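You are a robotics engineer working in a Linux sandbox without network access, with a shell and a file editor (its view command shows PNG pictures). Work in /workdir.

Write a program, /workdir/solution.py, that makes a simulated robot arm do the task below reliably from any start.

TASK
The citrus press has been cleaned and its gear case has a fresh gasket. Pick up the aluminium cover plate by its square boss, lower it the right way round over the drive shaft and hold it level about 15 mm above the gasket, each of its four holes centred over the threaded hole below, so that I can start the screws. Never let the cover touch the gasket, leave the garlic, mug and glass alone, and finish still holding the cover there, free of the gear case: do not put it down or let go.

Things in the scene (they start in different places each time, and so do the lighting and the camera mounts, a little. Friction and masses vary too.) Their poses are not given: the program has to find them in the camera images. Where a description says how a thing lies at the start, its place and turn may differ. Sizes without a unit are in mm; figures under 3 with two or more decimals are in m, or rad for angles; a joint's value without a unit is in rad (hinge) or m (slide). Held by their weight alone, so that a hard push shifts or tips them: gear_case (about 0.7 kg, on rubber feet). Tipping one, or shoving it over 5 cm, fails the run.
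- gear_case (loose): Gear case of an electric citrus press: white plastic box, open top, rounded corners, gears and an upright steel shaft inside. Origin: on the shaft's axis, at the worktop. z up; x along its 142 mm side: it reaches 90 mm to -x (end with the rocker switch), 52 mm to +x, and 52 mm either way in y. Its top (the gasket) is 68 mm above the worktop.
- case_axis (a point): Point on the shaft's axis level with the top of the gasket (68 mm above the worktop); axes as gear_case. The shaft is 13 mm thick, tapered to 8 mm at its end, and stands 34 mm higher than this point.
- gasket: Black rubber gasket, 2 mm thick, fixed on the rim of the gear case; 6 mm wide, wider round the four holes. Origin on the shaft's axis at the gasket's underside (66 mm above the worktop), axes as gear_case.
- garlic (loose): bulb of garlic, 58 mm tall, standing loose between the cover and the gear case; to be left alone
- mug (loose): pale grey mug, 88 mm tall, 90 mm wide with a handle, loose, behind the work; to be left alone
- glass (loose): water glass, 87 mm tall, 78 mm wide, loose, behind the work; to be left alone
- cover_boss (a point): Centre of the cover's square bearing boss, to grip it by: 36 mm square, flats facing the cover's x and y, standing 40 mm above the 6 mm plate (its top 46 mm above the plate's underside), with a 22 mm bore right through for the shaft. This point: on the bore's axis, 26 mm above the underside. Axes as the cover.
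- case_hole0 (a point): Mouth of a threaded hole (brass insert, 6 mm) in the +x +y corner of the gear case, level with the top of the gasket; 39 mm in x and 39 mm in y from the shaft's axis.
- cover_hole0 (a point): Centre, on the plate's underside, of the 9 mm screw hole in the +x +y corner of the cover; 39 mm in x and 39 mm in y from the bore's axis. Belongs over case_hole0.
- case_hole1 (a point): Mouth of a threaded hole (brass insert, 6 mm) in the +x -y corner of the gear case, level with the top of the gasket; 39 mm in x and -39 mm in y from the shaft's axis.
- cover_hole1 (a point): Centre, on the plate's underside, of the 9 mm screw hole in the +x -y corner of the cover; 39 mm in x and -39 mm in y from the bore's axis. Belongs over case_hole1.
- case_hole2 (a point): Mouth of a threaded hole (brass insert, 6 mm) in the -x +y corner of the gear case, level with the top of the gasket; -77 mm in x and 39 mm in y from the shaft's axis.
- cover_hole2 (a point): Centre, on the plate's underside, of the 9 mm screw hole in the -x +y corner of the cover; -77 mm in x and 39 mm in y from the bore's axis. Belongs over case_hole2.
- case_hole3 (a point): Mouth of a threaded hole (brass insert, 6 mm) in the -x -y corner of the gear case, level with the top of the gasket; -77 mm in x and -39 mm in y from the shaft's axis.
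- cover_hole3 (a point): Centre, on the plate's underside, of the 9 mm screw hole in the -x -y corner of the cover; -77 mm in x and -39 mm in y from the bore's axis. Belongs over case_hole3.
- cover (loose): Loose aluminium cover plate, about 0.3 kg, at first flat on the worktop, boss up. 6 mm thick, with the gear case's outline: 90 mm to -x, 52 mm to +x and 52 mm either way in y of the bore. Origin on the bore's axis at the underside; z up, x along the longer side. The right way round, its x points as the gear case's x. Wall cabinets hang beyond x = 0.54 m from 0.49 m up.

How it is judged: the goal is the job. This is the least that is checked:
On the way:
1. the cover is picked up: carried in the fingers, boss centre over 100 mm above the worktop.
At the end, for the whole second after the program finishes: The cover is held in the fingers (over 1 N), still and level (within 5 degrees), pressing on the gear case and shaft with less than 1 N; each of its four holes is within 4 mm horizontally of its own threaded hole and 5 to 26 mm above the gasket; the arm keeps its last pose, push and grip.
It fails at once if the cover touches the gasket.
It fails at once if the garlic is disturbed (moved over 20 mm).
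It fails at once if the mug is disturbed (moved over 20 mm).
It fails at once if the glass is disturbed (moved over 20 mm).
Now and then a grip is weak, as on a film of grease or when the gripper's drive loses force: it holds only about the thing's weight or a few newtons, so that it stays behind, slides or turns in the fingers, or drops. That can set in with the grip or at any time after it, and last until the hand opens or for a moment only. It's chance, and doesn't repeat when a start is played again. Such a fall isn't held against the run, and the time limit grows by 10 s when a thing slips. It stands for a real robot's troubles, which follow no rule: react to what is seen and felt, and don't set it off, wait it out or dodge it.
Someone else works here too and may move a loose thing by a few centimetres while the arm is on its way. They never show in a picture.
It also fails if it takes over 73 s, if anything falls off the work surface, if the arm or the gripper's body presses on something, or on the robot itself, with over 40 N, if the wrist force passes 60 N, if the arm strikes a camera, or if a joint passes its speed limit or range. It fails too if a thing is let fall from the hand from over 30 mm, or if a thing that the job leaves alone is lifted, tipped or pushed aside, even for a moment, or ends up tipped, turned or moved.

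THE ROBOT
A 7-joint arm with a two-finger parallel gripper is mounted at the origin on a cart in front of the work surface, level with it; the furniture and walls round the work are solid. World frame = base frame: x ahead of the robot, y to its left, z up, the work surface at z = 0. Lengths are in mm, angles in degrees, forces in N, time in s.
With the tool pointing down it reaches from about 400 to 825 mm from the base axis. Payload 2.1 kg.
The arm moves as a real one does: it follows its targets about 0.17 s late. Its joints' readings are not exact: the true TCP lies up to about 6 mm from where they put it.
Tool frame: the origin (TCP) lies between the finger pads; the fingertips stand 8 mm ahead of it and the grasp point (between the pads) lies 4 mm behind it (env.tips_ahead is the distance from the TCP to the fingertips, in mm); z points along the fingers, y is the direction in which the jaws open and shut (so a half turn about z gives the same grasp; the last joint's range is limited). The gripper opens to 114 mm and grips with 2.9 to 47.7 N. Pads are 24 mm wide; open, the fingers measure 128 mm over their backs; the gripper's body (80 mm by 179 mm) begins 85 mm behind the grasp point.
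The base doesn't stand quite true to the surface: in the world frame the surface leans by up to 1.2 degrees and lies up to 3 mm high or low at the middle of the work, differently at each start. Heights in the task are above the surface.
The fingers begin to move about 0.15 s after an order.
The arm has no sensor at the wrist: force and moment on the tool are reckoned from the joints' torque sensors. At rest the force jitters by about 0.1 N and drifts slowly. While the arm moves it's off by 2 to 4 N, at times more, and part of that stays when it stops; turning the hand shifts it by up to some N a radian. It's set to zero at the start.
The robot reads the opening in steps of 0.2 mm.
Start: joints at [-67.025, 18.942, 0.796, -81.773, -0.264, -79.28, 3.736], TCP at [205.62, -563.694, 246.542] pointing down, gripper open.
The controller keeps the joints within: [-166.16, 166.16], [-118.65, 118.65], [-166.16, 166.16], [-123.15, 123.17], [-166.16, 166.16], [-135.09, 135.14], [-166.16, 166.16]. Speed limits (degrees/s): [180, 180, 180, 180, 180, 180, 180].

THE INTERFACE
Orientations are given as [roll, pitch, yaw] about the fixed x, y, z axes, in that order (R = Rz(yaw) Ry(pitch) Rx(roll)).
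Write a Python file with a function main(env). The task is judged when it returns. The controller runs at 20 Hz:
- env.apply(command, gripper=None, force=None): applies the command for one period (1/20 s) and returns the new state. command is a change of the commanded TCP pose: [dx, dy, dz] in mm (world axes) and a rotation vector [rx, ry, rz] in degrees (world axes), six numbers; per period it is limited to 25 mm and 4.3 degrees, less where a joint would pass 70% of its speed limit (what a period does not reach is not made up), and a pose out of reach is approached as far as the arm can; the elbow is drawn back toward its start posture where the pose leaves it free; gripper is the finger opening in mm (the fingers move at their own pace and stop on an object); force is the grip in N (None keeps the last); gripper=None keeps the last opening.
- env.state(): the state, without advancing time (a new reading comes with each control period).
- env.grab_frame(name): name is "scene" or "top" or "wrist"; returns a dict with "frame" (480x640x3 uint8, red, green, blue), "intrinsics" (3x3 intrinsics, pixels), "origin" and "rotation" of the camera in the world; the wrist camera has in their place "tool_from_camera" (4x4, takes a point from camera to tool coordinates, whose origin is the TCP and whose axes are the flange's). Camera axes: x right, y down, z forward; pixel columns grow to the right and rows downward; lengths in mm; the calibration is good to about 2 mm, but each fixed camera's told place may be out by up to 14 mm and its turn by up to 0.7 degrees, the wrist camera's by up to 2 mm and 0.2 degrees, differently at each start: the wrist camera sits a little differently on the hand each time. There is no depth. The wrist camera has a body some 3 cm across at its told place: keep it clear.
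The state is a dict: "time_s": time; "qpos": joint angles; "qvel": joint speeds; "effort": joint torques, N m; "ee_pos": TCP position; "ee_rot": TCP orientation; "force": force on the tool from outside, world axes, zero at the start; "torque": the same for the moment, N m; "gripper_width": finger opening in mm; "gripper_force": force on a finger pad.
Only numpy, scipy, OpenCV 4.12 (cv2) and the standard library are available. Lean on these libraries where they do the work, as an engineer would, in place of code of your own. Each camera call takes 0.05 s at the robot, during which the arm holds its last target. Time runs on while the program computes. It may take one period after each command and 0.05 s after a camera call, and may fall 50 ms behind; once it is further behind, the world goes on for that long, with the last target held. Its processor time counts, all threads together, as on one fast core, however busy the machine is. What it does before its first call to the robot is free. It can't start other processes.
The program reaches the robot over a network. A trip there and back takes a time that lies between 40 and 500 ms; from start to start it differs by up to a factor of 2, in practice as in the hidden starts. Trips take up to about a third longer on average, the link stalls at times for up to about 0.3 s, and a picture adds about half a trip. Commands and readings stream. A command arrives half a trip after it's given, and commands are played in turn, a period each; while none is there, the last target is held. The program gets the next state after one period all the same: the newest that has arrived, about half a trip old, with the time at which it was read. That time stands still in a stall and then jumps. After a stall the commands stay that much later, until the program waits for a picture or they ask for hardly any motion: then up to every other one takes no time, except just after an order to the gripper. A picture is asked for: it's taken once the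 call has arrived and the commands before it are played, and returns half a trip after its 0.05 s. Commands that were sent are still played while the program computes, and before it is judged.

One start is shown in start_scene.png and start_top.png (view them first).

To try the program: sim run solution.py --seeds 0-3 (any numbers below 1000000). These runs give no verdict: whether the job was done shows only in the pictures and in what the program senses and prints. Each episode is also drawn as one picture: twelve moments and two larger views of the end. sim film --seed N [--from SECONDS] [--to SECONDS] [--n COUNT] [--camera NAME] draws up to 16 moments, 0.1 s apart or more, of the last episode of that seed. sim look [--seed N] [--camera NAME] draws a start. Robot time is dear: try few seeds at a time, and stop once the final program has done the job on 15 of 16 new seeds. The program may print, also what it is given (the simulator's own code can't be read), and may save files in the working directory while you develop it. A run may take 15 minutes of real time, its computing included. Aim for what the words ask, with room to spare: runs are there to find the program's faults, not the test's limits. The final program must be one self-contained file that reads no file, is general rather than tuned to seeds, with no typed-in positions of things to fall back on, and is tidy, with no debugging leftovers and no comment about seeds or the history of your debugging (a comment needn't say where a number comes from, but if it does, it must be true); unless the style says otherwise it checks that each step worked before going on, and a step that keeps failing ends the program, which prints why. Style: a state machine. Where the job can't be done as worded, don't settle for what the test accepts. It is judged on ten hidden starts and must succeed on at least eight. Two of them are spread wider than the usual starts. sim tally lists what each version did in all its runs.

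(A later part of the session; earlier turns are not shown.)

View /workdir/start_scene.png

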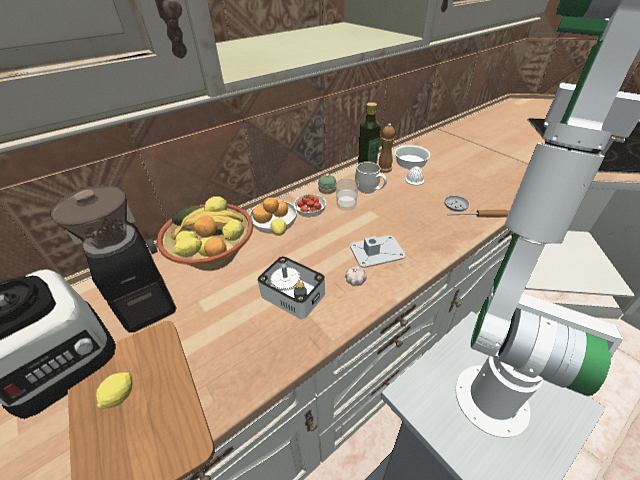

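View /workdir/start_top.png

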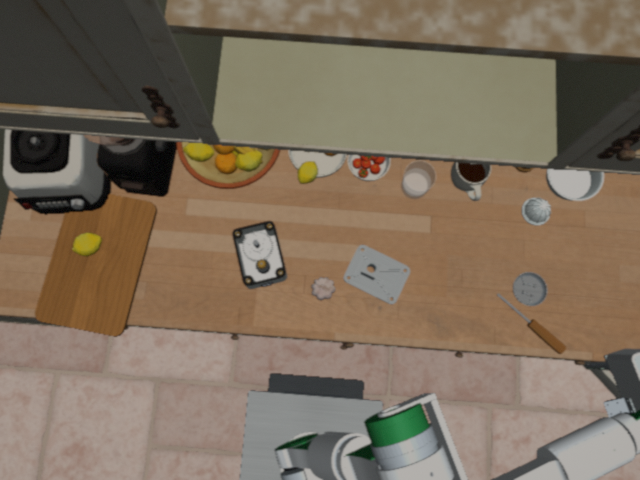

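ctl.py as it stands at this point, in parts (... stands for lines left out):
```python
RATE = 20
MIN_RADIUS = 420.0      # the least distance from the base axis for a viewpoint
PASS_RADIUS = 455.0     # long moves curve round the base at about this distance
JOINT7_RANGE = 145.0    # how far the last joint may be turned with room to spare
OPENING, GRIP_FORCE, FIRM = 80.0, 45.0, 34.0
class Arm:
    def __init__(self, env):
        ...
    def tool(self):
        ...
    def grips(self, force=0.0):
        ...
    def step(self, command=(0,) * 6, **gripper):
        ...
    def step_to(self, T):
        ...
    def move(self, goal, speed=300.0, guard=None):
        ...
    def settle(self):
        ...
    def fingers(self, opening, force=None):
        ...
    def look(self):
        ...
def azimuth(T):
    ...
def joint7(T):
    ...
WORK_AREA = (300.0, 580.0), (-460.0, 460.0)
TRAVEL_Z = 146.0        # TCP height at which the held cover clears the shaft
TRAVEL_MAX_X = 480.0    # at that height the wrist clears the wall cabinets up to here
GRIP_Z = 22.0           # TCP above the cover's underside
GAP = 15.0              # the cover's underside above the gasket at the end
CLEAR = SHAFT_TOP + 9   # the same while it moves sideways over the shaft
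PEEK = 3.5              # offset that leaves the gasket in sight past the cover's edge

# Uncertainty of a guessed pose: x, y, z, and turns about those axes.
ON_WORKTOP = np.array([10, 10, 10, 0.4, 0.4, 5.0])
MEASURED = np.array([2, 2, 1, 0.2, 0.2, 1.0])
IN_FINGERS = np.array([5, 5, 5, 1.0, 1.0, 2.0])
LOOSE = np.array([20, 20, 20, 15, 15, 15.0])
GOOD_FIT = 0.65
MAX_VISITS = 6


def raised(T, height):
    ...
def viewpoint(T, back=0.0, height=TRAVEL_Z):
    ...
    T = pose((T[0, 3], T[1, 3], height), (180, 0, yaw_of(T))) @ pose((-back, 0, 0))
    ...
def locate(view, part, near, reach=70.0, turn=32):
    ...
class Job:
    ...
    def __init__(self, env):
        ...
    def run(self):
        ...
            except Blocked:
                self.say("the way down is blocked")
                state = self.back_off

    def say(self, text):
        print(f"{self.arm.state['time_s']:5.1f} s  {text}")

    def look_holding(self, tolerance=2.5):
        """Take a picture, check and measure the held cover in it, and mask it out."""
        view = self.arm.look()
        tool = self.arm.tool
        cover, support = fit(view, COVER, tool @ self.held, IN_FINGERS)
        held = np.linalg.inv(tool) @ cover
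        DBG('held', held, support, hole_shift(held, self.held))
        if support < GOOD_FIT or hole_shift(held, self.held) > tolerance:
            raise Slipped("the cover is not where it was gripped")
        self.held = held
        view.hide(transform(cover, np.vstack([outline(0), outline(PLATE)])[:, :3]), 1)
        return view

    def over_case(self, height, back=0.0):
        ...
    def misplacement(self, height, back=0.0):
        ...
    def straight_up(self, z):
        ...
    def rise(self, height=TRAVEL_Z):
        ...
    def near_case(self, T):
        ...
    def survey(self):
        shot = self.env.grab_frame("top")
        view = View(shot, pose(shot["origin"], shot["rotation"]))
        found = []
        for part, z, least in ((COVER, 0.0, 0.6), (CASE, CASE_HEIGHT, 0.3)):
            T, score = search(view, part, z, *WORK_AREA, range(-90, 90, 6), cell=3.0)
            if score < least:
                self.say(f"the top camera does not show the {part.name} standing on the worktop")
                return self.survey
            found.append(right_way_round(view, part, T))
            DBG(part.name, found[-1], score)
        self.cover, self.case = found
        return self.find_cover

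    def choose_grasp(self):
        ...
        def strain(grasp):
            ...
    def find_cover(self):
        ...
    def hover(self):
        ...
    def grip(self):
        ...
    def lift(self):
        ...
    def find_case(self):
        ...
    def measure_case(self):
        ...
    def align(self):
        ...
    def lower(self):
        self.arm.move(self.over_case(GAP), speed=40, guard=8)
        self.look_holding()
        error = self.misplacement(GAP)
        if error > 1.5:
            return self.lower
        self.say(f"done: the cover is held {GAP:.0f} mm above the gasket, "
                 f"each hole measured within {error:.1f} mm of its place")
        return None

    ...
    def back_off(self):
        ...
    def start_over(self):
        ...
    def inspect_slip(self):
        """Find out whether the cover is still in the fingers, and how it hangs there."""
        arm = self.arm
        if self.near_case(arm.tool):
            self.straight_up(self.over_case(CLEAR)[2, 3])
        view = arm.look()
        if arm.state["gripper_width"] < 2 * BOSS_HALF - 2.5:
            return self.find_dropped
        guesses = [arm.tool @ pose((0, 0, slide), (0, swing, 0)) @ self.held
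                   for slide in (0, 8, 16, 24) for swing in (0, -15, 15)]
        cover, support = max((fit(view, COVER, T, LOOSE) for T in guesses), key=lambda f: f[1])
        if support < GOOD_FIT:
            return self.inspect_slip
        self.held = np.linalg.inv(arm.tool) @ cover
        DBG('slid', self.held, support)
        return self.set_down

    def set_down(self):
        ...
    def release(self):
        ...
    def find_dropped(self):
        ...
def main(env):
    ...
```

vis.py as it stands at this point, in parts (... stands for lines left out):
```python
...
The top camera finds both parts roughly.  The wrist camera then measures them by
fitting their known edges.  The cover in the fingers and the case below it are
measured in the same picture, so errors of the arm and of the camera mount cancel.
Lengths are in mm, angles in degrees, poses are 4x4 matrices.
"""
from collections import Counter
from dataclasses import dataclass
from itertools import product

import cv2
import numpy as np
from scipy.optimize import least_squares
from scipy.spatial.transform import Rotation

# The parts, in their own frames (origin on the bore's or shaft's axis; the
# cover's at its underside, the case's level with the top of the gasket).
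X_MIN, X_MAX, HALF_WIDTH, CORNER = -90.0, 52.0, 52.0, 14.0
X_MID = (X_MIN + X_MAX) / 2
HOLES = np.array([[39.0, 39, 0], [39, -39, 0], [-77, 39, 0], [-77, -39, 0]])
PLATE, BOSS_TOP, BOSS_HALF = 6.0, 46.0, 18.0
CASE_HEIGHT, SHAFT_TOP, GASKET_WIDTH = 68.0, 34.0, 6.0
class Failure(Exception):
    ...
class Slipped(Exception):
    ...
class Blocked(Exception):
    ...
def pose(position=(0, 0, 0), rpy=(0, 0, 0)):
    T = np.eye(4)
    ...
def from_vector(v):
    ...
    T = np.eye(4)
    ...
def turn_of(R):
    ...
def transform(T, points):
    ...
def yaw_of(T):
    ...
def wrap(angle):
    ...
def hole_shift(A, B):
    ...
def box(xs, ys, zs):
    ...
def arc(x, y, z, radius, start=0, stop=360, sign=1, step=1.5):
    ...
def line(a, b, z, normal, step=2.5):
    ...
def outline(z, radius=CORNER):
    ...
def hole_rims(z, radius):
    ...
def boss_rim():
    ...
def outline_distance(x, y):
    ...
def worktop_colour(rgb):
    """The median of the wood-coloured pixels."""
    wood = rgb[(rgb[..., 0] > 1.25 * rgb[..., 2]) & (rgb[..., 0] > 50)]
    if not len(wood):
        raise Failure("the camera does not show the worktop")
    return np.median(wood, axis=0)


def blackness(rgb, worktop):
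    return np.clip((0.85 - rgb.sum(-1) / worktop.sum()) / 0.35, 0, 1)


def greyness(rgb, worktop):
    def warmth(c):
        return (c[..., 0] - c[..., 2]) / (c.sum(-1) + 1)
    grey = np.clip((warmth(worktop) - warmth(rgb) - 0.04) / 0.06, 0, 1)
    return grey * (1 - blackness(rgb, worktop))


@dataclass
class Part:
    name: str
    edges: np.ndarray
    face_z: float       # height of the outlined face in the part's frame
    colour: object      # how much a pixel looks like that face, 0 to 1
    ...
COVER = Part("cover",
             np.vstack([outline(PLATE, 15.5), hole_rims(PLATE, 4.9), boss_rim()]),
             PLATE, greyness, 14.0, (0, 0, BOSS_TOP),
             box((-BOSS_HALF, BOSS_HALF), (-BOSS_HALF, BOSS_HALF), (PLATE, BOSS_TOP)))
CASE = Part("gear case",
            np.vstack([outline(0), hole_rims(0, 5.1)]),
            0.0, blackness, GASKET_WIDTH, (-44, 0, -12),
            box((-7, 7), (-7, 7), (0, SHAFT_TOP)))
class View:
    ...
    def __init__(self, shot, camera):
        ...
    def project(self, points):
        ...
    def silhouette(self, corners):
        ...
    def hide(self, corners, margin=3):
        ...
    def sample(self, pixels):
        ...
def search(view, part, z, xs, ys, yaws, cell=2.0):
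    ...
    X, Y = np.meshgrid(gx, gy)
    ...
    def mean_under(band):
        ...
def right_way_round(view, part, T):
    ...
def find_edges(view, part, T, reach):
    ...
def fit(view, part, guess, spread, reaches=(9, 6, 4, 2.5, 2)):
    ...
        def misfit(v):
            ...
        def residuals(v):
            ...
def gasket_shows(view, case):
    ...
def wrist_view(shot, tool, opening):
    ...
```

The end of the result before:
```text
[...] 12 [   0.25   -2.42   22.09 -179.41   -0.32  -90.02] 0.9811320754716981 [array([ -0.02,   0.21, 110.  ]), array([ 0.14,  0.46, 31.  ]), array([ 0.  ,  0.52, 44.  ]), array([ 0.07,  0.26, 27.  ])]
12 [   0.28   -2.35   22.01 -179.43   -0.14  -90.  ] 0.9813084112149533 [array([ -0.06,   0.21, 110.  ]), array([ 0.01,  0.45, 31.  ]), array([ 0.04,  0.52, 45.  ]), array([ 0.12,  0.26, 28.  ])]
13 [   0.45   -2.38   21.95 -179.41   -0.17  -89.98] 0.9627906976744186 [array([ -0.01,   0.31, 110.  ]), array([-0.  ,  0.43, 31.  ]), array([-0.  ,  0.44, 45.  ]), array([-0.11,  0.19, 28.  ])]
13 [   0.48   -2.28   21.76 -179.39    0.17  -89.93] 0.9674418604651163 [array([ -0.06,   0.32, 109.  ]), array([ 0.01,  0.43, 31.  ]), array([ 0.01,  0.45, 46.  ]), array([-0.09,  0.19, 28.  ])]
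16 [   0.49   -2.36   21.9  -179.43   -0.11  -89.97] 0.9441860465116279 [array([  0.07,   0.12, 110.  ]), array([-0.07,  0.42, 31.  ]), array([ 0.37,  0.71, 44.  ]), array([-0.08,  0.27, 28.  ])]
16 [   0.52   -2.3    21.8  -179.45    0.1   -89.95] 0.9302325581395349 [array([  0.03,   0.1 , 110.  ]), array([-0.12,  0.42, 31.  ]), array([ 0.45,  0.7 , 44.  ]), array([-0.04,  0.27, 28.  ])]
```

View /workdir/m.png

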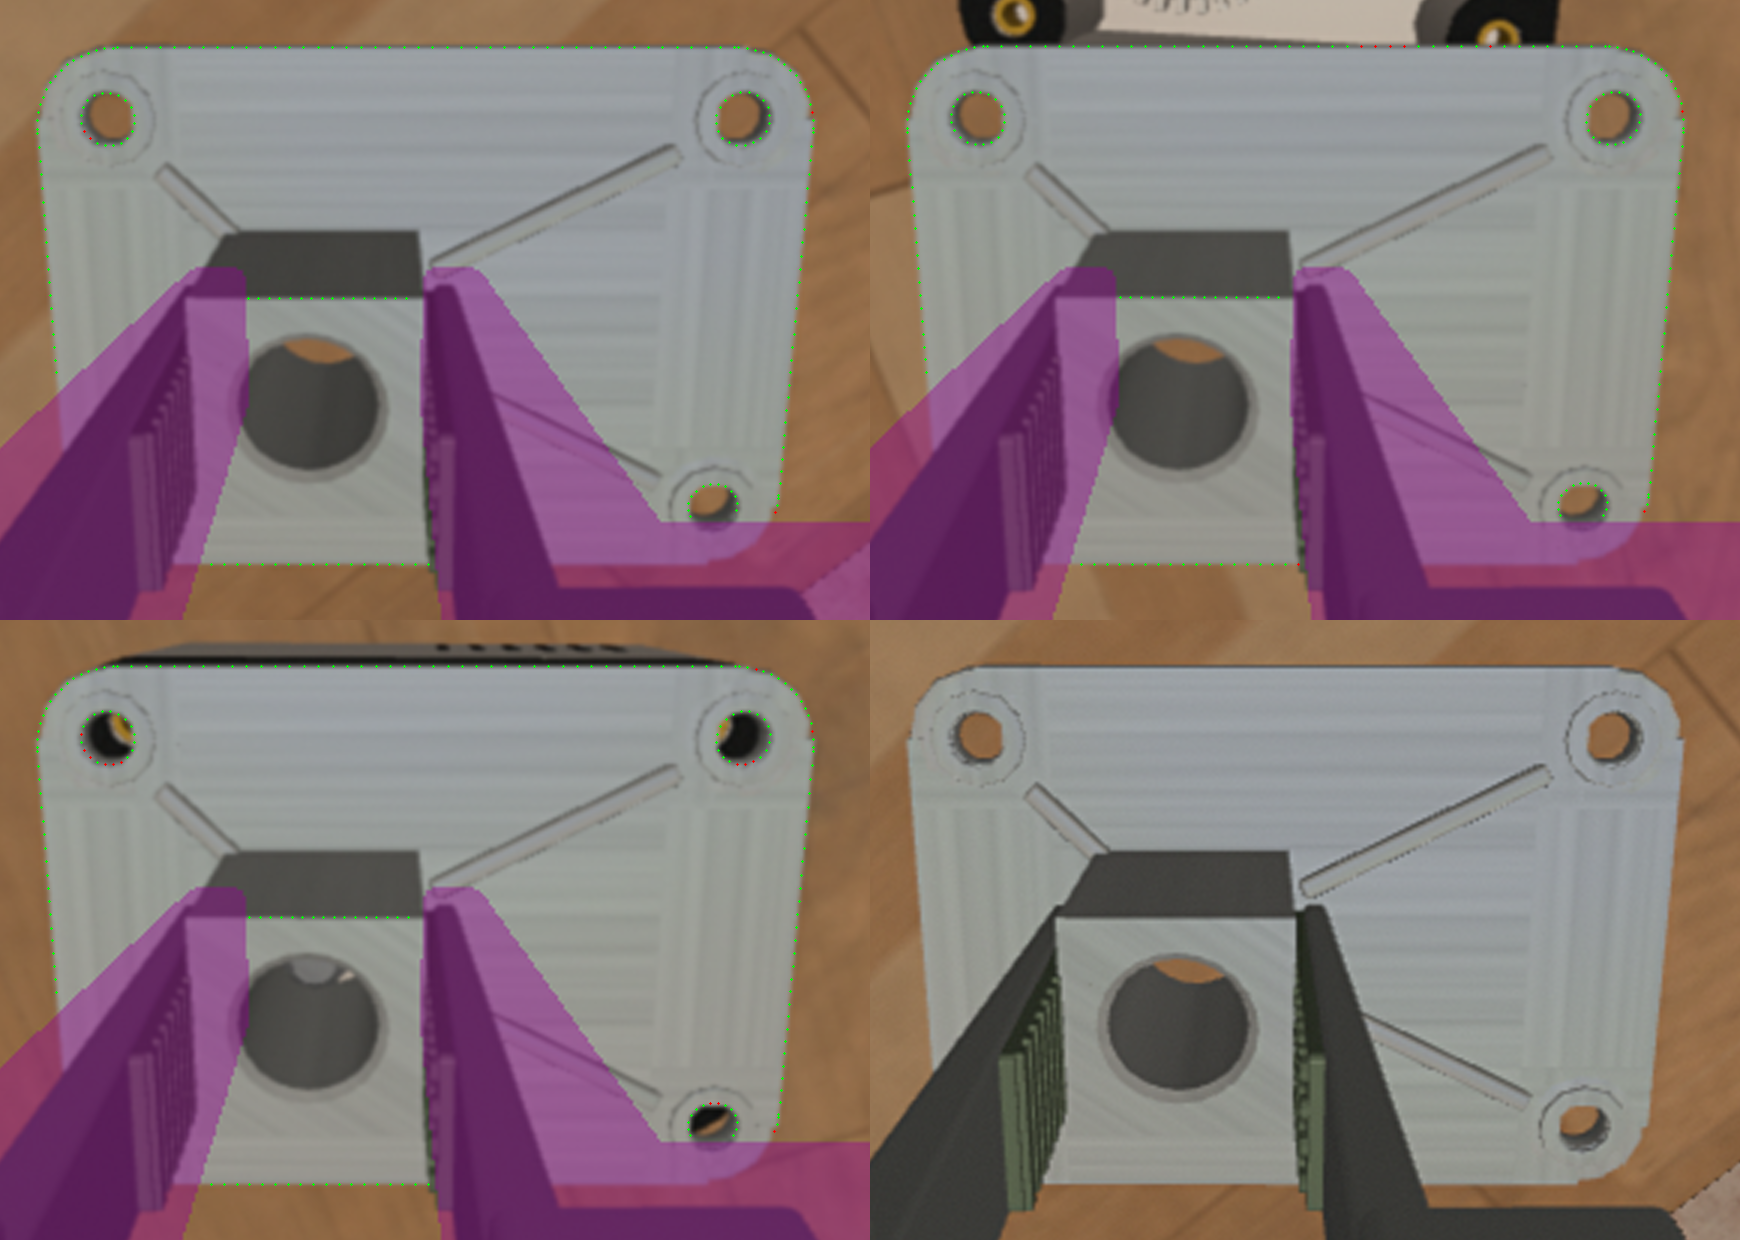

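```bash
cd /workdir; sed -i 's/IN_FINGERS = np.array(\[5, 5, 5, 1.0, 1.0, 2.0\])/IN_FINGERS = np.array([5, 5, 5, 0.3, 0.3, 2.0])/; s/tolerance=2.5/tolerance=3.0/' ctl.py
mk(){ cat vis.py ctl.py rec.py > $1; echo "$2" >> $1; cat inj.py >> $1; }
mk fa.py "AT,TICKS,LEN,FAULT,AFTER='lower',18,3,dict(gripper=42),dict(gripper=0)"
cat vis.py ctl.py rec.py > fb.py; cat >> fb.py <<'E'
_al=Job.align; _n=[0]
def align(self):
    if not _n[0]: self.case=self.case@pose((20,2,0)); _n[0]=1; print('INJECT case moved')
    return _al(self)
Job.align=align
E
mk fc.py "AT,TICKS,LEN,FAULT,AFTER='find_case',42,3,dict(gripper=42),dict(gripper=0)"
sim run fa.py --seeds 13 > oa.txt; sim run fb.py --seeds 14 > ob.txt;  sim run fc.py --seeds 15 > oc.txt; cat oa.txt ob.txt oc.txt
```

```text
seed 13: ran (53.33 s, 1.08 s of it while the program computed)
  peaks (forces smoothed over 0.04 s; joint_speed as a share of its limit): {'wrist_N': 10.03, 'joint_speed': 0.16}; upsets: ['cover was moved 32 mm at 2.2 s']
  printed:
      0.0 s  survey
             cover [ 515.87 -139.07    0.      0.      0.    -72.  ] [0.83]
             gear case [510.58 220.05  68.     0.     0.   -12.  ] [0.69]
      0.0 s  find_cover
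             cover [ 478.65 -177.87    1.35   -0.48    0.12  -71.6 ] [0.96 1.  ]
      3.9 s  hover
             cover [ 478.9  -177.95    1.3    -0.43    0.25  -71.61] [0.96 1.  ]
      6.8 s  grip
             pre [  0.24   0.37  22.02 179.91  -0.27  90.06] [0.98 0.47]
     10.2 s  lift
             held [ -0.21  -0.35  22.29 179.87  -0.36  90.07] [0.98 0.92]
             held [ -0.21  -0.31  22.34 179.81  -0.42  90.03] [0.98 0.14]
     14.3 s  find_case
             held [  0.02  -0.34  22.13 179.83  -0.31  90.02] [0.84 0.37]
             gear case [493.98 205.66  71.52  -0.04   0.09 -14.71] [0.91 1.  ]
     17.6 s  measure_case
             held [ -0.01  -0.38  22.13 179.81  -0.23  90.02] [0.86 0.12]
             case [493.71 205.66  71.46  -0.05   0.1  -14.59] [1.   0.41]
     19.7 s  align
             held [  0.02  -0.39  22.1  179.82  -0.17  90.02] [0.97 0.09]
             rel [-0.04 -3.44 43.    0.01 -0.06  0.01] []
             gasket [493.71 205.66  71.46  -0.05   0.1  -14.59] [59.    1.    0.38]
     21.3 s  lower
    INJECT {'gripper': 42}
     22.8 s  slip: fingers at 39 mm and 0 N
     22.8 s  inspect_slip
             slid [   0.55   -0.89   39.88 -179.92   -0.55   89.73] [0.98]
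     24.9 s  set_down
             held [   0.31   -0.84   40.13 -179.96   -0.71   89.78] [0.98 0.48]
     32.1 s  release
     34.2 s  hover
             cover [ 478.76 -178.29    1.44   -0.46    0.28  -71.68] [0.95 1.  ]
     35.8 s  grip
             pre [ -0.14   0.12  22.24 179.92  -0.23  90.  ] [0.97 0.71]
     38.7 s  lift
             held [  0.06  -0.34  22.05 179.92  -0.28  90.02] [0.98 0.58]
             held [  0.06  -0.3   22.1  179.87  -0.36  90.02] [0.98 0.15]
     42.5 s  find_case
             held [  0.1   -0.31  22.02 179.91  -0.34  90.04] [0.98 0.13]
             gear case [493.79 205.78  71.49  -0.     0.15 -14.79] [0.96 1.  ]
     45.9 s  measure_case
             held [  0.13  -0.35  22.05 179.94  -0.29  90.05] [0.89 0.13]
             case [493.45 205.71  71.42  -0.01   0.17 -14.68] [1.  0.5]
     47.8 s  align
             held [  0.22  -0.36  21.93 179.98  -0.18  90.01] [0.97 0.25]
             rel [-0.04 -3.43 43.11  0.04 -0.11  0.04] []
             gasket [493.45 205.71  71.42  -0.01   0.17 -14.68] [59.    1.    0.38]
     49.4 s  lower
             held [  0.21  -0.39  21.82 179.92  -0.1   90.01] [0.97 0.2 ]
             rel [-0.9  -0.73 14.32 -0.13  0.    0.01] []
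     51.9 s  done: the cover is held 15 mm above the gasket, each hole measured within 1.4 mm of its place
    saved d/r220579696_1929.pk
seed 13 drawn, picture: /workdir/pics/film_16_13.png
1 run
seed 14: ran (37.95 s, 0.72 s of it while the program computed)
  peaks (forces smoothed over 0.04 s; joint_speed as a share of its limit): {'wrist_N': 3.8, 'joint_speed': 0.32}
  printed:
      0.0 s  survey
             cover [ 474.9  -317.01    0.      0.      0.      6.  ] [0.82]
             gear case [401.36 324.73  68.     0.     0.    24.  ] [0.75]
      0.0 s  find_cover
             cover [ 468.52 -335.68    3.2    -0.33   -0.14    3.78] [0.91 1.  ]
      5.7 s  hover
             cover [ 468.88 -336.21    3.03   -0.35   -0.07    3.82] [0.97 1.  ]
      8.4 s  grip
             pre [ -0.17   0.21  21.97 179.94   0.04  90.05] [0.97 0.24]
     12.0 s  lift
             held [  0.16  -0.92  22.   179.95   0.02  90.01] [0.98 1.2 ]
             held [  0.14  -0.88  21.94 179.94   0.02  90.  ] [0.97 0.09]
     16.0 s  find_case
             held [  0.06  -0.86  22.08 179.9   -0.14  90.01] [0.96 0.29]
             gear case [407.04 308.82  65.31  -0.22  -0.    19.71] [0.89 1.  ]
     22.2 s  measure_case
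             held [  0.19  -0.92  21.92 179.95  -0.02  89.99] [0.85 0.33]
             case [406.82 308.76  65.02  -0.24  -0.01  19.75] [0.99 0.4 ]
     25.1 s  align
    INJECT case moved
             held [  0.16  -0.92  21.93 179.95  -0.    90.03] [0.97 0.07]
             rel [ 0.   -3.54 42.97  0.   -0.02 -0.04] []
             gasket [424.97 317.4   65.01  -0.24  -0.01  19.75] [59.    0.78  1.02]
     27.1 s  the gear case is not where it was
     27.1 s  find_case
             held [  0.14  -0.9   22.01 179.9   -0.05  90.03] [0.91 0.16]
             gear case [407.15 308.77  65.42  -0.32  -0.03  19.69] [0.88 0.99]
     30.1 s  measure_case
             held [  0.21  -0.94  21.87 179.95   0.05  89.98] [0.86 0.28]
             case [406.66 308.78  65.11  -0.34  -0.04  19.74] [0.99 0.62]
     32.2 s  align
             held [  0.22  -0.95  21.81 179.97   0.1   90.  ] [0.97 0.1 ]
             rel [ 0.07 -3.32 42.92  0.01 -0.04 -0.  ] []
             gasket [406.66 308.78  65.11  -0.34  -0.04  19.74] [59.    1.    0.43]
     34.1 s  lower
             held [  0.18  -0.96  21.88 179.9    0.07  90.  ] [0.96 0.14]
             rel [-0.08 -0.   14.8  -0.07  0.05 -0.  ] []
     36.5 s  done: the cover is held 15 mm above the gasket, each hole measured within 0.3 mm of its place
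    saved d/r220621997_1948.pk
seed 14 drawn, picture: /workdir/pics/film_17_14.png
1 run
seed 15: ran (42.13 s, 1.1 s of it while the program computed)
  peaks (forces smoothed over 0.04 s; joint_speed as a share of its limit): {'wrist_N': 3.81, 'joint_speed': 0.42}
  printed:
      0.0 s  survey
             cover [492.07 104.13   0.     0.     0.   -18.  ] [0.85]
             gear case [ 443.36 -266.73   68.      0.      0.    -24.  ] [0.75]
      0.0 s  find_cover
             cover [493.57  93.69   0.89   0.27   0.01 -15.9 ] [0.91 1.  ]
      4.9 s  hover
             cover [494.08  93.94   0.76   0.82   0.11 -15.91] [0.96 0.99]
      7.9 s  grip
             pre [  -0.31   -0.64   22.01 -179.83   -0.    -89.98] [0.98 0.43]
     11.4 s  lift
             held [  -0.28   -3.19   22.12 -179.82   -0.03  -89.93] [0.98 2.59]
             held [  -0.32   -3.22   22.15 -179.8    -0.04  -89.95] [0.98 0.09]
     15.2 s  find_case
    INJECT {'gripper': 42}
     17.7 s  slip: fingers at 37 mm and 0 N
     17.7 s  inspect_slip
     19.5 s  find_dropped
             cover [ 481.5  -161.37   -2.9     0.72    0.07  -15.77] [0.95 1.  ]
     20.8 s  find_cover
             cover [ 480.96 -160.79   -3.02    0.27    0.    -15.76] [0.95 1.  ]
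     22.8 s  hover
             cover [ 481.47 -160.82   -3.27    0.84    0.1   -15.78] [0.96 1.  ]
     25.0 s  grip
             pre [   0.59    0.01   22.06 -179.78   -0.08  -90.02] [0.97 0.5 ]
     28.0 s  lift
             held [   0.68   -3.1    21.77 -179.82   -0.07  -89.95] [0.99 3.17]
             held [   0.66   -3.13   21.79 -179.82   -0.04  -89.96] [0.99 0.08]
     31.7 s  find_case
             held [   0.79   -3.13   21.7  -179.84    0.01  -89.91] [0.99 0.21]
             gear case [ 441.04 -280.24   62.42    0.41    0.13  -26.63] [0.79 1.  ]
     33.9 s  measure_case
             held [   0.84   -3.13   21.67 -179.84    0.02  -89.94] [0.87 0.1 ]
             case [ 441.72 -280.58   62.65    0.42    0.14  -26.68] [1.   0.83]
     36.6 s  align
             held [   0.87   -3.13   21.64 -179.84    0.04  -89.94] [0.98 0.06]
             rel [-0.06  3.36 42.68 -0.    0.01  0.02] []
             gasket [ 441.72 -280.58   62.65    0.42    0.14  -26.68] [59.    1.    0.38]
     38.5 s  lower
             held [   0.9    -3.1    21.61 -179.85    0.09  -89.93] [0.95 0.09]
             rel [-0.47  0.02 14.95  0.01 -0.03 -0.01] []
     40.7 s  done: the cover is held 15 mm above the gasket, each hole measured within 0.5 mm of its place
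    saved d/r220693604_1967.pk
seed 15 drawn, picture: /workdir/pics/film_18_15.png
1 run
```

```bash
cd /workdir; python3 - <<'E'
def rep(a,b):
    global s
    assert s.count(a)==1,a
    s=s.replace(a,b)
s=open('vis.py').read()
rep("> 1.25 * rgb","> 1.15 * rgb")
rep("    colour: object ","    colour: Callable ".rstrip()+" ")
rep("Callable      #","Callable    #")
rep("from itertools import product\n","from itertools import product\nfrom typing import Callable\n")
rep("def blackness(rgb, worktop):\n",'def blackness(rgb, worktop):\n    """0 for as bright as the worktop, 1 for gasket black."""\n')
rep("def greyness(rgb, worktop):\n",'def greyness(rgb, worktop):\n    """0 for as warm a colour as the worktop or for black, 1 for aluminium grey."""\n')
open('vis.py','w').write(s)
s=open('ctl.py').read()
rep("(COVER, 0.0, 0.6)","(COVER, 0.0, 0.5)")
rep("if error > 1.5:","if error > 1.2:")
rep('''        if self.near_case(arm.tool):
''','''        if self.near_case(arm.tool):
            self.say("the cover may have touched the gasket, which should be checked")
''')
open('ctl.py','w').write(s)
E
cat vis.py ctl.py | grep -v 'DBG(' > solution.py; cat solution.py; python3 -m pyflakes solution.py; awk 'length>100' solution.py
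```

```text
"""Hold the citrus press's cover level over its gear case, ready for the screws.

The top camera finds both parts roughly.  The wrist camera then measures them by
fitting their known edges.  The cover in the fingers and the case below it are
measured in the same picture, so errors of the arm and of the camera mount cancel.
Lengths are in mm, angles in degrees, poses are 4x4 matrices.
"""
from collections import Counter
from dataclasses import dataclass
from itertools import product
from typing import Callable

import cv2
import numpy as np
from scipy.optimize import least_squares
from scipy.spatial.transform import Rotation

# The parts, in their own frames (origin on the bore's or shaft's axis; the
# cover's at its underside, the case's level with the top of the gasket).
X_MIN, X_MAX, HALF_WIDTH, CORNER = -90.0, 52.0, 52.0, 14.0
X_MID = (X_MIN + X_MAX) / 2
HOLES = np.array([[39.0, 39, 0], [39, -39, 0], [-77, 39, 0], [-77, -39, 0]])
PLATE, BOSS_TOP, BOSS_HALF = 6.0, 46.0, 18.0
CASE_HEIGHT, SHAFT_TOP, GASKET_WIDTH = 68.0, 34.0, 6.0


class Failure(Exception):
    """The job cannot be finished."""


class Slipped(Exception):
    """The grip has gone weak, or the cover has moved in the fingers or left them."""


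class Blocked(Exception):
    """The hand has met something on a guarded move."""


# ---------------------------------------------------------------- geometry

def pose(position=(0, 0, 0), rpy=(0, 0, 0)):
    T = np.eye(4)
    T[:3, :3] = Rotation.from_euler("xyz", rpy, degrees=True).as_matrix()
    T[:3, 3] = position
    return T


def from_vector(v):
    """Pose from a translation and a rotation vector."""
    T = np.eye(4)
    T[:3, :3] = Rotation.from_rotvec(v[3:], degrees=True).as_matrix()
    T[:3, 3] = v[:3]
    return T


def turn_of(R):
    return Rotation.from_matrix(R[:3, :3]).as_rotvec(degrees=True)


def transform(T, points):
    return np.asarray(points, float) @ T[:3, :3].T + T[:3, 3]


def yaw_of(T):
    return np.degrees(np.arctan2(T[1, 0], T[0, 0]))


def wrap(angle):
    return (angle + 180) % 360 - 180


def hole_shift(A, B):
    """The farthest that any screw hole lies apart in two poses of a part."""
    return np.linalg.norm(transform(A, HOLES) - transform(B, HOLES), axis=1).max()


def box(xs, ys, zs):
    return np.array(list(product(xs, ys, zs)), float)


# ------------------------------------------------------------- part models
# An edge is a set of rows (point, normal); the normal points off the part's top face.

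def arc(x, y, z, radius, start=0, stop=360, sign=1, step=1.5):
    count = max(4, int(np.radians(stop - start) * radius / step))
    a = np.radians(start + (np.arange(count) + 0.5) * (stop - start) / count)
    radial = np.c_[np.cos(a), np.sin(a), np.zeros(count)]
    return np.c_[radial * radius + (x, y, z), sign * radial]


def line(a, b, z, normal, step=2.5):
    count = int(np.hypot(*np.subtract(b, a)) / step)
    return np.c_[np.linspace(a, b, count), np.tile([z, *normal, 0], (count, 1))]


def outline(z, radius=CORNER):
    x0, x1, y1 = X_MIN + radius, X_MAX - radius, HALF_WIDTH - radius
    return np.vstack([
        line((x0, HALF_WIDTH), (x1, HALF_WIDTH), z, (0, 1)),
        line((x0, -HALF_WIDTH), (x1, -HALF_WIDTH), z, (0, -1)),
        line((X_MAX, -y1), (X_MAX, y1), z, (1, 0)),
        line((X_MIN, -y1), (X_MIN, y1), z, (-1, 0)),
        *(arc(x, y, z, radius, a, a + 90)
          for x, y, a in ((x1, y1, 0), (x0, y1, 90), (x0, -y1, 180), (x1, -y1, 270)))])


def hole_rims(z, radius):
    return np.vstack([arc(x, y, z, radius, sign=-1) for x, y, _ in HOLES])


def boss_rim():
    flats = np.array([(1, 0), (0, 1), (-1, 0), (0, -1)])
    return np.vstack([line(BOSS_HALF * n - 15 * n[::-1], BOSS_HALF * n + 15 * n[::-1],
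                           BOSS_TOP, n, step=1.5) for n in flats])


def outline_distance(x, y):
    """Signed distance from the parts' common outline, negative inside."""
    dx = np.abs(x - X_MID) - (X_MAX - X_MID - CORNER)
    dy = np.abs(y) - (HALF_WIDTH - CORNER)
    return np.hypot(dx.clip(0), dy.clip(0)) + np.minimum(np.maximum(dx, dy), 0) - CORNER


def worktop_colour(rgb):
    """The median of the wood-coloured pixels."""
    wood = rgb[(rgb[..., 0] > 1.15 * rgb[..., 2]) & (rgb[..., 0] > 50)]
    if not len(wood):
        raise Failure("the camera does not show the worktop")
    return np.median(wood, axis=0)


def blackness(rgb, worktop):
    """0 for as bright as the worktop, 1 for gasket black."""
    return np.clip((0.85 - rgb.sum(-1) / worktop.sum()) / 0.35, 0, 1)


def greyness(rgb, worktop):
    """0 for as warm a colour as the worktop or for black, 1 for aluminium grey."""
    def warmth(c):
        return (c[..., 0] - c[..., 2]) / (c.sum(-1) + 1)
    grey = np.clip((warmth(worktop) - warmth(rgb) - 0.04) / 0.06, 0, 1)
    return grey * (1 - blackness(rgb, worktop))


@dataclass
class Part:
    name: str
    edges: np.ndarray
    face_z: float       # height of the outlined face in the part's frame
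    colour: Callable    # how much a pixel looks like that face, 0 to 1
    rim: float          # width of the band of that colour inside the outline
    mark: tuple         # centre of a dark disc that tells the two ends apart
    tower: np.ndarray   # corners of what stands on the face and hides part of it


COVER = Part("cover",
             np.vstack([outline(PLATE, 15.5), hole_rims(PLATE, 4.9), boss_rim()]),
             PLATE, greyness, 14.0, (0, 0, BOSS_TOP),
             box((-BOSS_HALF, BOSS_HALF), (-BOSS_HALF, BOSS_HALF), (PLATE, BOSS_TOP)))
CASE = Part("gear case",
            np.vstack([outline(0), hole_rims(0, 5.1)]),
            0.0, blackness, GASKET_WIDTH, (-44, 0, -12),
            box((-7, 7), (-7, 7), (0, SHAFT_TOP)))


# ------------------------------------------------------------------ vision

class View:
    """A picture with its camera's pose and a mask of the pixels that are not hidden."""

    def __init__(self, shot, camera):
        self.image = cv2.GaussianBlur(shot["frame"].astype(np.float32), (0, 0), 0.6)
        self.K = np.asarray(shot["intrinsics"], float)
        self.from_world = np.linalg.inv(camera)
        self.clear = np.ones(self.image.shape[:2], np.float32)

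    def project(self, points):
        p = transform(self.from_world, points) @ self.K.T
        return p[..., :2] / np.maximum(p[..., 2:], 1.0)

    def silhouette(self, corners):
        return cv2.convexHull(self.project(corners).round().astype(np.int32))

    def hide(self, corners, margin=3):
        hull = self.silhouette(corners)
        cv2.fillConvexPoly(self.clear, hull, 0)
        cv2.polylines(self.clear, [hull], True, 0, 2 * margin)

    def sample(self, pixels):
        """Colours and visibility at a 2-D array of pixel positions."""
        grid = pixels.astype(np.float32)
        return (cv2.remap(self.image, grid, None, cv2.INTER_LINEAR),
                cv2.remap(self.clear, grid, None, cv2.INTER_LINEAR) > 0.99)


def search(view, part, z, xs, ys, yaws, cell=2.0):
    """Best match (pose, score up to 1) of a part lying level at height z, with its
    middle within the ranges xs and ys.  Which end is which is left open."""
    half = int(96 / cell)
    gx = np.arange(xs[0] - half * cell, xs[1] + half * cell, cell)
    gy = np.arange(ys[0] - half * cell, ys[1] + half * cell, cell)
    X, Y = np.meshgrid(gx, gy)
    rgb, seen = view.sample(view.project(np.dstack([X, Y, np.full_like(X, z + part.face_z)])))
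    likeness = (part.colour(rgb, worktop_colour(rgb[seen])) * seen).astype(np.float32)
    seen = seen.astype(np.float32)

    def mean_under(band):
        band = band.astype(np.float32)
        count = cv2.matchTemplate(seen, band, cv2.TM_CCORR)
        total = cv2.matchTemplate(likeness, band, cv2.TM_CCORR)
        return total / np.maximum(count, 0.3 * band.sum())

    u, v = np.meshgrid(*[np.arange(-half, half + 1) * cell] * 2)
    best = None, 0.0
    for yaw in yaws:
        c, s = np.cos(np.radians(yaw)), np.sin(np.radians(yaw))
        d = outline_distance(c * u + s * v + X_MID, c * v - s * u)
        off_face = (d > 1) & (d < 9)
        if part is CASE:
            off_face |= d < -22
        score = mean_under((d < 0) & (d > -part.rim)) - mean_under(off_face)
        _, top, _, (i, j) = cv2.minMaxLoc(score)
        if top > best[1]:
            middle = pose((gx[i + half], gy[j + half], z), (0, 0, yaw))
            best = middle @ pose((-X_MID, 0, 0)), top
    return best


def right_way_round(view, part, T):
    """T or its half turn, whichever puts the part's mark on the darker spot."""
    disc = np.vstack([arc(*part.mark, r)[:, :3] for r in (3, 6, 9)])
    options = [T, T @ pose((2 * X_MID, 0, 0), (0, 0, 180))]
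    blue = []
    for option in options:
        rgb, seen = view.sample(view.project(transform(option, disc))[None])
        if seen.mean() < 0.6:
            return T
        blue.append(rgb[seen][:, 2].mean())
    return options[int(np.argmin(blue))]


def find_edges(view, part, T, reach):
    """Look `reach` pixels either way across each model edge for the end of the part's face.
    Returns the model points, their image normals, the pixels found, and which
    of the points were visible and which were found."""
    points, normals = part.edges[:, :3], part.edges[:, 3:]
    at = view.project(transform(T, points))
    along = view.project(transform(T, points + np.cross(normals, (0, 0, 0.5)))) - at
    outward = view.project(transform(T, points + 0.5 * normals)) - at
    across = along[:, ::-1] * (1, -1)
    across *= np.sign((across * outward).sum(1))[:, None]
    across /= np.linalg.norm(across, axis=1)[:, None] + 1e-9

    steps = np.arange(-reach - 2, reach + 2.1, 0.5)
    rgb, seen = view.sample(at[:, None] + steps[:, None] * across[:, None])
    # An edge of the face may lie behind the tower; an edge on top of the tower
    # shows only against a side that is turned to the camera.
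    tower = view.silhouette(transform(T, part.tower))
    behind = np.array([cv2.pointPolygonTest(tower, (float(x), float(y)), True) > -3 for x, y in at])
    feet = view.project(transform(T, points * (1, 1, 0) + (0, 0, part.face_z)))
    shows = np.where(points[:, 2] > part.face_z, ((feet - at) * across).sum(1) > 4, ~behind)
    visible = shows & seen[:, np.abs(steps) <= 2.5].all(1)
    if not visible.any():
        return points, across, at, visible, visible

    face = np.median(view.sample((at - 2.5 * across)[None])[0][0, visible], axis=0)
    slope = np.linalg.norm(rgb[:, 4:] - rgb[:, :-4], axis=2)           # at steps[2:-2]
    on_face = np.exp(-(np.linalg.norm(rgb[:, :-8] - face, axis=2) / 55) ** 2)
    left, mid, right = slope[:, 1:-3], slope[:, 2:-2], slope[:, 3:-1]  # mid at steps[4:-4]
    peak = (mid >= left) & (mid > right) & (mid > 14) & seen[:, :-8] & seen[:, 8:]
    merit = peak * np.minimum(mid, 130) * on_face * np.exp(-0.5 * (steps[4:-4] / (reach + 1)) ** 2)
    pick = np.arange(len(at)), merit.argmax(1)
    bend = np.maximum(2 * mid[pick] - left[pick] - right[pick], 1e-6)
    offset = steps[4:-4][pick[1]] + np.clip(0.25 * (right[pick] - left[pick]) / bend, -0.5, 0.5)
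    return points, across, at + offset[:, None] * across, visible, visible & (merit[pick] > 6)


def fit(view, part, guess, spread, reaches=(9, 6, 4, 2.5, 2)):
    """Fit a part's pose to the picture's edges.  `spread` is the uncertainty of the guess
    (x, y, z and turns, in the part's axes).  Returns the pose and the share of the
    visible edges that agree with it."""
    change = np.zeros(6)
    for reach in reaches:
        points, across, found, visible, good = find_edges(
            view, part, guess @ from_vector(change), reach)
        if good.sum() < 25:
            return guess, 0.0

        def misfit(v):
            at = view.project(transform(guess @ from_vector(v), points[good]))
            return ((at - found[good]) * across[good]).sum(1)

        def residuals(v):
            error, scale = misfit(v), reach / 4
            return np.r_[scale * np.sign(error) * np.sqrt(np.log1p((error / scale) ** 2)),
                         v / spread]

        change = least_squares(residuals, change, method="lm", xtol=1e-4, ftol=1e-4,
                               x_scale=1.0, max_nfev=70).x
    return guess @ from_vector(change), (np.abs(misfit(change)) < 1).sum() / visible.sum()


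def gasket_shows(view, case):
    """Whether the picture is black all along the stretch of gasket that should be in sight."""
    rim = outline(0)
    middle = rim[:, :3] - GASKET_WIDTH / 2 * rim[:, 3:]
    rgb, seen = view.sample(view.project(transform(case, middle))[None])
    black = blackness(rgb[seen], worktop_colour(view.image[::8, ::8])) > 0.5
    return len(black) > 25 and black.mean() > 0.95


def wrist_view(shot, tool, opening):
    """A wrist picture with the gripper masked out."""
    view = View(shot, tool @ shot["tool_from_camera"])
    view.hide(transform(tool, box((-40, 8), (-90, 90), (-120, -89))))
    for side in (-1, 1):
        inner = side * opening / 2
        view.hide(transform(tool, np.vstack([
            box((-12, 12), (inner, inner + side * 7), (8,)),
            box((-14, 14), (inner, inner + side * 18), (-80,))])))
        view.hide(transform(tool, box((-14, 14), (inner, inner + side * 45), (-89, -80))))
    return view


# --------------------------------------------------------------------- arm

RATE = 20
MIN_RADIUS = 420.0      # the least distance from the base axis for a viewpoint
PASS_RADIUS = 455.0     # long moves curve round the base at about this distance
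JOINT7_RANGE = 145.0    # how far the last joint may be turned with room to spare
OPENING, GRIP_FORCE, FIRM = 80.0, 45.0, 34.0


class Arm:
    def __init__(self, env):
        self.env = env
        self.state = env.state()
        self.aim = self.tool    # where the commands given so far will bring the tool
        self.least_grip = None  # while set, a weaker grip or a lost boss raises Slipped

    @property
    def tool(self):
        return pose(self.state["ee_pos"], self.state["ee_rot"])

    def grips(self, force=0.0):
        """Whether the fingers stand on the boss with at least that force."""
        return (abs(self.state["gripper_width"] - 2 * BOSS_HALF) < 2.5
                and self.state["gripper_force"] >= force)

    def step(self, command=(0,) * 6, **gripper):
        self.state = self.env.apply(np.asarray(command, float), **gripper)
        if self.least_grip is not None and not self.grips(self.least_grip):
            raise Slipped(f"fingers at {self.state['gripper_width']:.0f} mm "
                          f"and {self.state['gripper_force']:.0f} N")

    def step_to(self, T):
        command = np.r_[T[:3, 3] - self.aim[:3, 3], turn_of(T[:3, :3] @ self.aim[:3, :3].T)]
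        self.aim = T
        self.step(command)

    def move(self, goal, speed=300.0, guard=None):
        """Minimum-jerk move.  With `guard`, stop at an upward push of that many newtons."""
        start = self.aim
        a, b = start[:3, 3], goal[:3, 3]
        middle = (a + b) * (0.5, 0.5, 0)
        radius = min(PASS_RADIUS, (np.hypot(*a[:2]) + np.hypot(*b[:2])) / 2)
        bulge = middle * max(0.0, radius / np.linalg.norm(middle) - 1)
        spin = azimuth(goal) - azimuth(start) + joint7(start) - joint7(goal)
        tilt = turn_of(start.T @ pose(rpy=(0, 0, -spin)) @ goal)
        length = np.linalg.norm(b - a)
        duration = max(0.4, 1.875 * length / speed, 1.875 * abs(spin) / 75, np.sqrt(length / 70))
        push = self.state["force"][2]
        for t in np.linspace(0, 1, int(duration * RATE) + 2)[1:]:
            s = t ** 3 * (10 - 15 * t + 6 * t * t)
            T = pose(rpy=(0, 0, s * spin)) @ start @ from_vector(np.r_[0, 0, 0, s * tilt])
            T[:3, 3] = a + s * (b - a) + 4 * s * (1 - s) * bulge
            self.step_to(T)
            if guard and self.state["force"][2] - push > guard:
                raise Blocked

    def settle(self):
        """Wait until the arm has arrived and its readings stand still."""
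        trail = {}
        for count in range(2 * RATE):
            self.step()
            trail[self.state["time_s"]] = self.tool
            recent = list(trail.values())[-4:]
            if (count >= 8 and len(recent) == 4 and hole_shift(recent[0], recent[-1]) < 0.3
                    and hole_shift(self.tool, self.aim) < 7):
                return

    def fingers(self, opening, force=None):
        """Order an opening and wait until the fingers have moved and stopped again."""
        before, widths = self.state["gripper_width"], {}
        self.step(gripper=opening, force=force)
        for _ in range(3 * RATE):
            self.step()
            widths[self.state["time_s"]] = self.state["gripper_width"]
            recent = list(widths.values())[-6:]
            if abs(recent[0] - before) > 2 and np.ptp(recent) < 0.3:
                return

    def look(self):
        """A wrist picture with the arm at rest.  Also draws `aim` to the readings:
        wholly if it is well off, else by half, as friction leaves a little scatter."""
        self.settle()
        shot = self.env.grab_frame("wrist")
        self.state = self.env.state()
        error = np.linalg.inv(self.aim) @ self.tool
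        gain = 1.0 if np.linalg.norm(error[:3, 3]) > 2 else 0.5
        self.aim = self.aim @ from_vector(gain * np.r_[error[:3, 3], turn_of(error)])
        return wrist_view(shot, self.tool, self.state["gripper_width"])


def azimuth(T):
    return np.degrees(np.arctan2(T[1, 3], T[0, 3]))


def joint7(T):
    """The last joint's angle with the tool pointing down at pose T."""
    return wrap(azimuth(T) - yaw_of(T))


# ----------------------------------------------------------- state machine

WORK_AREA = (300.0, 580.0), (-460.0, 460.0)
TRAVEL_Z = 146.0        # TCP height at which the held cover clears the shaft
TRAVEL_MAX_X = 480.0    # at that height the wrist clears the wall cabinets up to here
GRIP_Z = 22.0           # TCP above the cover's underside
GAP = 15.0              # the cover's underside above the gasket at the end
CLEAR = SHAFT_TOP + 9   # the same while it moves sideways over the shaft
PEEK = 3.5              # offset that leaves the gasket in sight past the cover's edge

# Uncertainty of a guessed pose: x, y, z, and turns about those axes.
ON_WORKTOP = np.array([10, 10, 10, 0.4, 0.4, 5.0])
MEASURED = np.array([2, 2, 1, 0.2, 0.2, 1.0])
IN_FINGERS = np.array([5, 5, 5, 0.3, 0.3, 2.0])
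LOOSE = np.array([20, 20, 20, 15, 15, 15.0])
GOOD_FIT = 0.65
MAX_VISITS = 6


def raised(T, height):
    return pose((0, 0, height)) @ T


def viewpoint(T, back=0.0, height=TRAVEL_Z):
    """A level tool pose above T and `back` short of it, which brings the camera over T."""
    T = pose((T[0, 3], T[1, 3], height), (180, 0, yaw_of(T))) @ pose((-back, 0, 0))
    T[0, 3] = min(T[0, 3], TRAVEL_MAX_X)
    T[:2, 3] *= max(1.0, MIN_RADIUS / np.hypot(*T[:2, 3]))
    return T


def locate(view, part, near, reach=70.0, turn=32):
    """The pose of a part standing within `reach` and `turn` of the pose `near`, or None."""
    x, y, _ = transform(near, (X_MID, 0, 0))
    rough, score = search(view, part, near[2, 3], (x - reach, x + reach), (y - reach, y + reach),
                          yaw_of(near) + np.arange(-turn, turn + 1, 4))
    if score < 0.3:
        return None
    T, support = fit(view, part, right_way_round(view, part, rough), ON_WORKTOP)
    return T if support > GOOD_FIT else None


class Job:
    """Each state is a method that does one step, checks it and returns the next state."""

    def __init__(self, env):
        self.env, self.arm = env, Arm(env)
        self.home = self.arm.tool       # out of the top camera's way
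        self.cover = self.case = None   # where each was last seen standing
        self.rest = None                # a clear place for the cover: where it was picked up
        self.grasp = None               # planned pose of the tool in the cover's frame
        self.held = None                # measured pose of the cover in the tool's frame

    def run(self):
        state, visits = self.survey, Counter()
        while state:
            name = state.__name__
            visits[name] += 1
            if visits[name] > MAX_VISITS:
                raise Failure(f"step '{name}' keeps failing")
            self.say(name)
            try:
                state = state()
            except Slipped as why:
                self.say(f"slip: {why}")
                self.arm.least_grip = None
                state = self.inspect_slip
            except Blocked:
                self.say("the way down is blocked")
                state = self.back_off

    def say(self, text):
        print(f"{self.arm.state['time_s']:5.1f} s  {text}")

    def look_holding(self, tolerance=3.0):
        """Take a picture, check and measure the held cover in it, and mask it out."""
        view = self.arm.look()
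        tool = self.arm.tool
        cover, support = fit(view, COVER, tool @ self.held, IN_FINGERS)
        held = np.linalg.inv(tool) @ cover
        if support < GOOD_FIT or hole_shift(held, self.held) > tolerance:
            raise Slipped("the cover is not where it was gripped")
        self.held = held
        view.hide(transform(cover, np.vstack([outline(0), outline(PLATE)])[:, :3]), 1)
        return view

    def over_case(self, height, back=0.0):
        """The tool pose that holds the cover square over the case, `height` above the gasket,
        or `back` short of there."""
        return self.case @ pose((0, 0, height)) @ np.linalg.inv(self.held) @ pose((-back, 0, 0))

    def misplacement(self, height, back=0.0):
        """How far the cover's worst screw hole is from where `over_case` would put it."""
        return hole_shift(self.arm.tool @ self.held, self.over_case(height, back) @ self.held)

    def straight_up(self, z):
        if self.arm.aim[2, 3] < z - 2:
            self.arm.move(raised(self.arm.aim, z - self.arm.aim[2, 3]))

    def rise(self, height=TRAVEL_Z):
        """Straight up until clear of everything, then to a level pose at `height`."""
        self.straight_up(height - 10)
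        self.arm.move(viewpoint(self.arm.aim, 0, height))

    def near_case(self, T):
        return np.linalg.norm(T[:2, 3] - self.case[:2, 3]) < 40

    # Picking the cover up

    def survey(self):
        shot = self.env.grab_frame("top")
        view = View(shot, pose(shot["origin"], shot["rotation"]))
        found = []
        for part, z, least in ((COVER, 0.0, 0.5), (CASE, CASE_HEIGHT, 0.3)):
            T, score = search(view, part, z, *WORK_AREA, range(-90, 90, 6), cell=3.0)
            if score < least:
                self.say(f"the top camera does not show the {part.name} standing on the worktop")
                return self.survey
            found.append(right_way_round(view, part, T))
        self.cover, self.case = found
        return self.find_cover

    def choose_grasp(self):
        """The best grasp that the last joint can reach at both ends of the carry.
        Best is with the jaws closing along the cover's length, so that its weight
        cannot swing it, and with the camera leading on the way to the case."""
        def strain(grasp):
            return max(JOINT7_RANGE, *(abs(joint7(T @ grasp)) for T in (self.cover, self.case)))
        leading = 90 if self.case[1, 3] > self.cover[1, 3] else -90
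        self.grasp = min((pose((0, 0, GRIP_Z), (180, 0, turn)) for turn in (leading, -leading, 0)),
                         key=strain)

    def find_cover(self):
        self.choose_grasp()
        self.arm.step(gripper=OPENING)
        self.arm.move(viewpoint(self.cover @ self.grasp, 35), speed=420)
        cover = locate(self.arm.look(), COVER, self.cover)
        if cover is None:
            return self.start_over
        turned, self.cover = abs(wrap(yaw_of(cover) - yaw_of(self.cover))), cover
        return self.find_cover if turned > 45 else self.hover

    def hover(self):
        self.arm.move(raised(self.cover @ self.grasp, 45))
        cover = locate(self.arm.look(), COVER, self.cover)
        if cover is None:
            return self.back_off
        self.cover = cover
        off = hole_shift(self.arm.tool, raised(cover @ self.grasp, 45))
        return self.hover if off > 8 else self.grip

    def grip(self):
        arm = self.arm
        arm.move(self.cover @ self.grasp, guard=12)
        cover, support = fit(arm.look(), COVER, self.cover, ON_WORKTOP)
        self.held = np.linalg.inv(arm.tool) @ cover
        if support < GOOD_FIT or hole_shift(self.held, np.linalg.inv(self.grasp)) > 6:
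            self.say("the boss is not between the fingers")
            return self.back_off
        self.cover = cover
        if not self.near_case(cover):
            self.rest = cover
        arm.fingers(0, GRIP_FORCE)
        if not arm.grips(FIRM):
            self.say("no firm grip on the boss")
            return self.release
        arm.least_grip = FIRM
        return self.lift

    def lift(self):
        """Lift a little and look, so that a poor grip shows while the cover is still low."""
        self.arm.move(raised(self.arm.aim, 12))
        self.look_holding(tolerance=6)
        self.straight_up(TRAVEL_Z - 10)
        self.look_holding()
        return self.find_case

    # Holding it over the case

    def find_case(self):
        self.rise()
        self.arm.move(viewpoint(self.over_case(CLEAR), 80))
        case = locate(self.look_holding(), CASE, self.case)
        if case is None:
            self.arm.move(viewpoint(self.over_case(CLEAR), 125))
            case = locate(self.look_holding(), CASE, self.case, reach=110, turn=88)
        if case is None:
            return self.find_case
        self.case = case
        return self.measure_case

    def measure_case(self):
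        """Stop just short of the shaft, where two threaded holes still show."""
        self.arm.move(self.over_case(CLEAR, back=32))
        case, support = fit(self.look_holding(), CASE, self.case, MEASURED, reaches=(4, 2.5, 2))
        if support < 0.8 or hole_shift(case, self.case) > 4:
            self.say("the gear case is not where it was")
            return self.find_case
        self.case = case
        return self.align

    def align(self):
        """Bring the bore over the shaft, just far enough back to leave the gasket in sight."""
        self.arm.move(self.over_case(CLEAR, back=PEEK))
        view = self.look_holding()
        if self.misplacement(CLEAR, back=PEEK) > 2:
            return self.align
        if not gasket_shows(view, self.case):
            self.say("the gear case is not where it was")
            return self.find_case
        return self.lower

    def lower(self):
        self.arm.move(self.over_case(GAP), speed=40, guard=8)
        self.look_holding()
        error = self.misplacement(GAP)
        if error > 1.2:
            return self.lower
        self.say(f"done: the cover is held {GAP:.0f} mm above the gasket, "
                 f"each hole measured within {error:.1f} mm of its place")
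        return None

    # Recovery

    def back_off(self):
        self.rise()
        return self.find_case if self.arm.grips() else self.find_cover

    def start_over(self):
        self.rise()
        self.arm.move(self.home, speed=420)
        self.arm.settle()
        return self.survey

    def inspect_slip(self):
        """Find out whether the cover is still in the fingers, and how it hangs there."""
        arm = self.arm
        if self.near_case(arm.tool):
            self.say("the cover may have touched the gasket, which should be checked")
            self.straight_up(self.over_case(CLEAR)[2, 3])
        view = arm.look()
        if arm.state["gripper_width"] < 2 * BOSS_HALF - 2.5:
            return self.find_dropped
        guesses = [arm.tool @ pose((0, 0, slide), (0, swing, 0)) @ self.held
                   for slide in (0, 8, 16, 24) for swing in (0, -15, 15)]
        cover, support = max((fit(view, COVER, T, LOOSE) for T in guesses), key=lambda f: f[1])
        if support < GOOD_FIT:
            return self.inspect_slip
        self.held = np.linalg.inv(arm.tool) @ cover
        return self.set_down

    def set_down(self):
        """Put the cover back where it was picked up, to grip it afresh."""
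        arm = self.arm
        goal = raised(self.rest, 2) @ np.linalg.inv(self.held)
        arm.least_grip = 0.0
        if np.linalg.norm(goal[:2, 3] - arm.aim[:2, 3]) > 25:
            hang = transform(self.held, outline(0)[:, :3])[:, 2].max()
            height = TRAVEL_Z + max(0.0, hang - GRIP_Z)
            self.rise(height)
            arm.move(viewpoint(goal, 0, height))
        if arm.aim[2, 3] > goal[2, 3] + 25:
            arm.move(raised(goal, 20))
            self.look_holding()
        arm.move(goal)
        self.cover = self.rest
        return self.release

    def release(self):
        self.arm.least_grip = None
        self.arm.settle()
        self.arm.fingers(OPENING)
        return self.hover

    def find_dropped(self):
        """Look for the cover under the hand, on the worktop or on the gear case."""
        arm = self.arm
        below = arm.tool @ self.held
        arm.step(gripper=OPENING)
        self.rise()
        view = arm.look()
        for z in (self.rest[2, 3], self.case[2, 3]):
            below[2, 3] = z
            cover = locate(view, COVER, below, reach=130, turn=88)
            if cover is not None:
                if self.near_case(cover):
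                    self.say("the cover has fallen on the gasket, which should be checked")
                self.cover = cover
                return self.find_cover
        return self.start_over


def main(env):
    try:
        Job(env).run()
    except Failure as why:
        print(f"Stopped: {why}")
```

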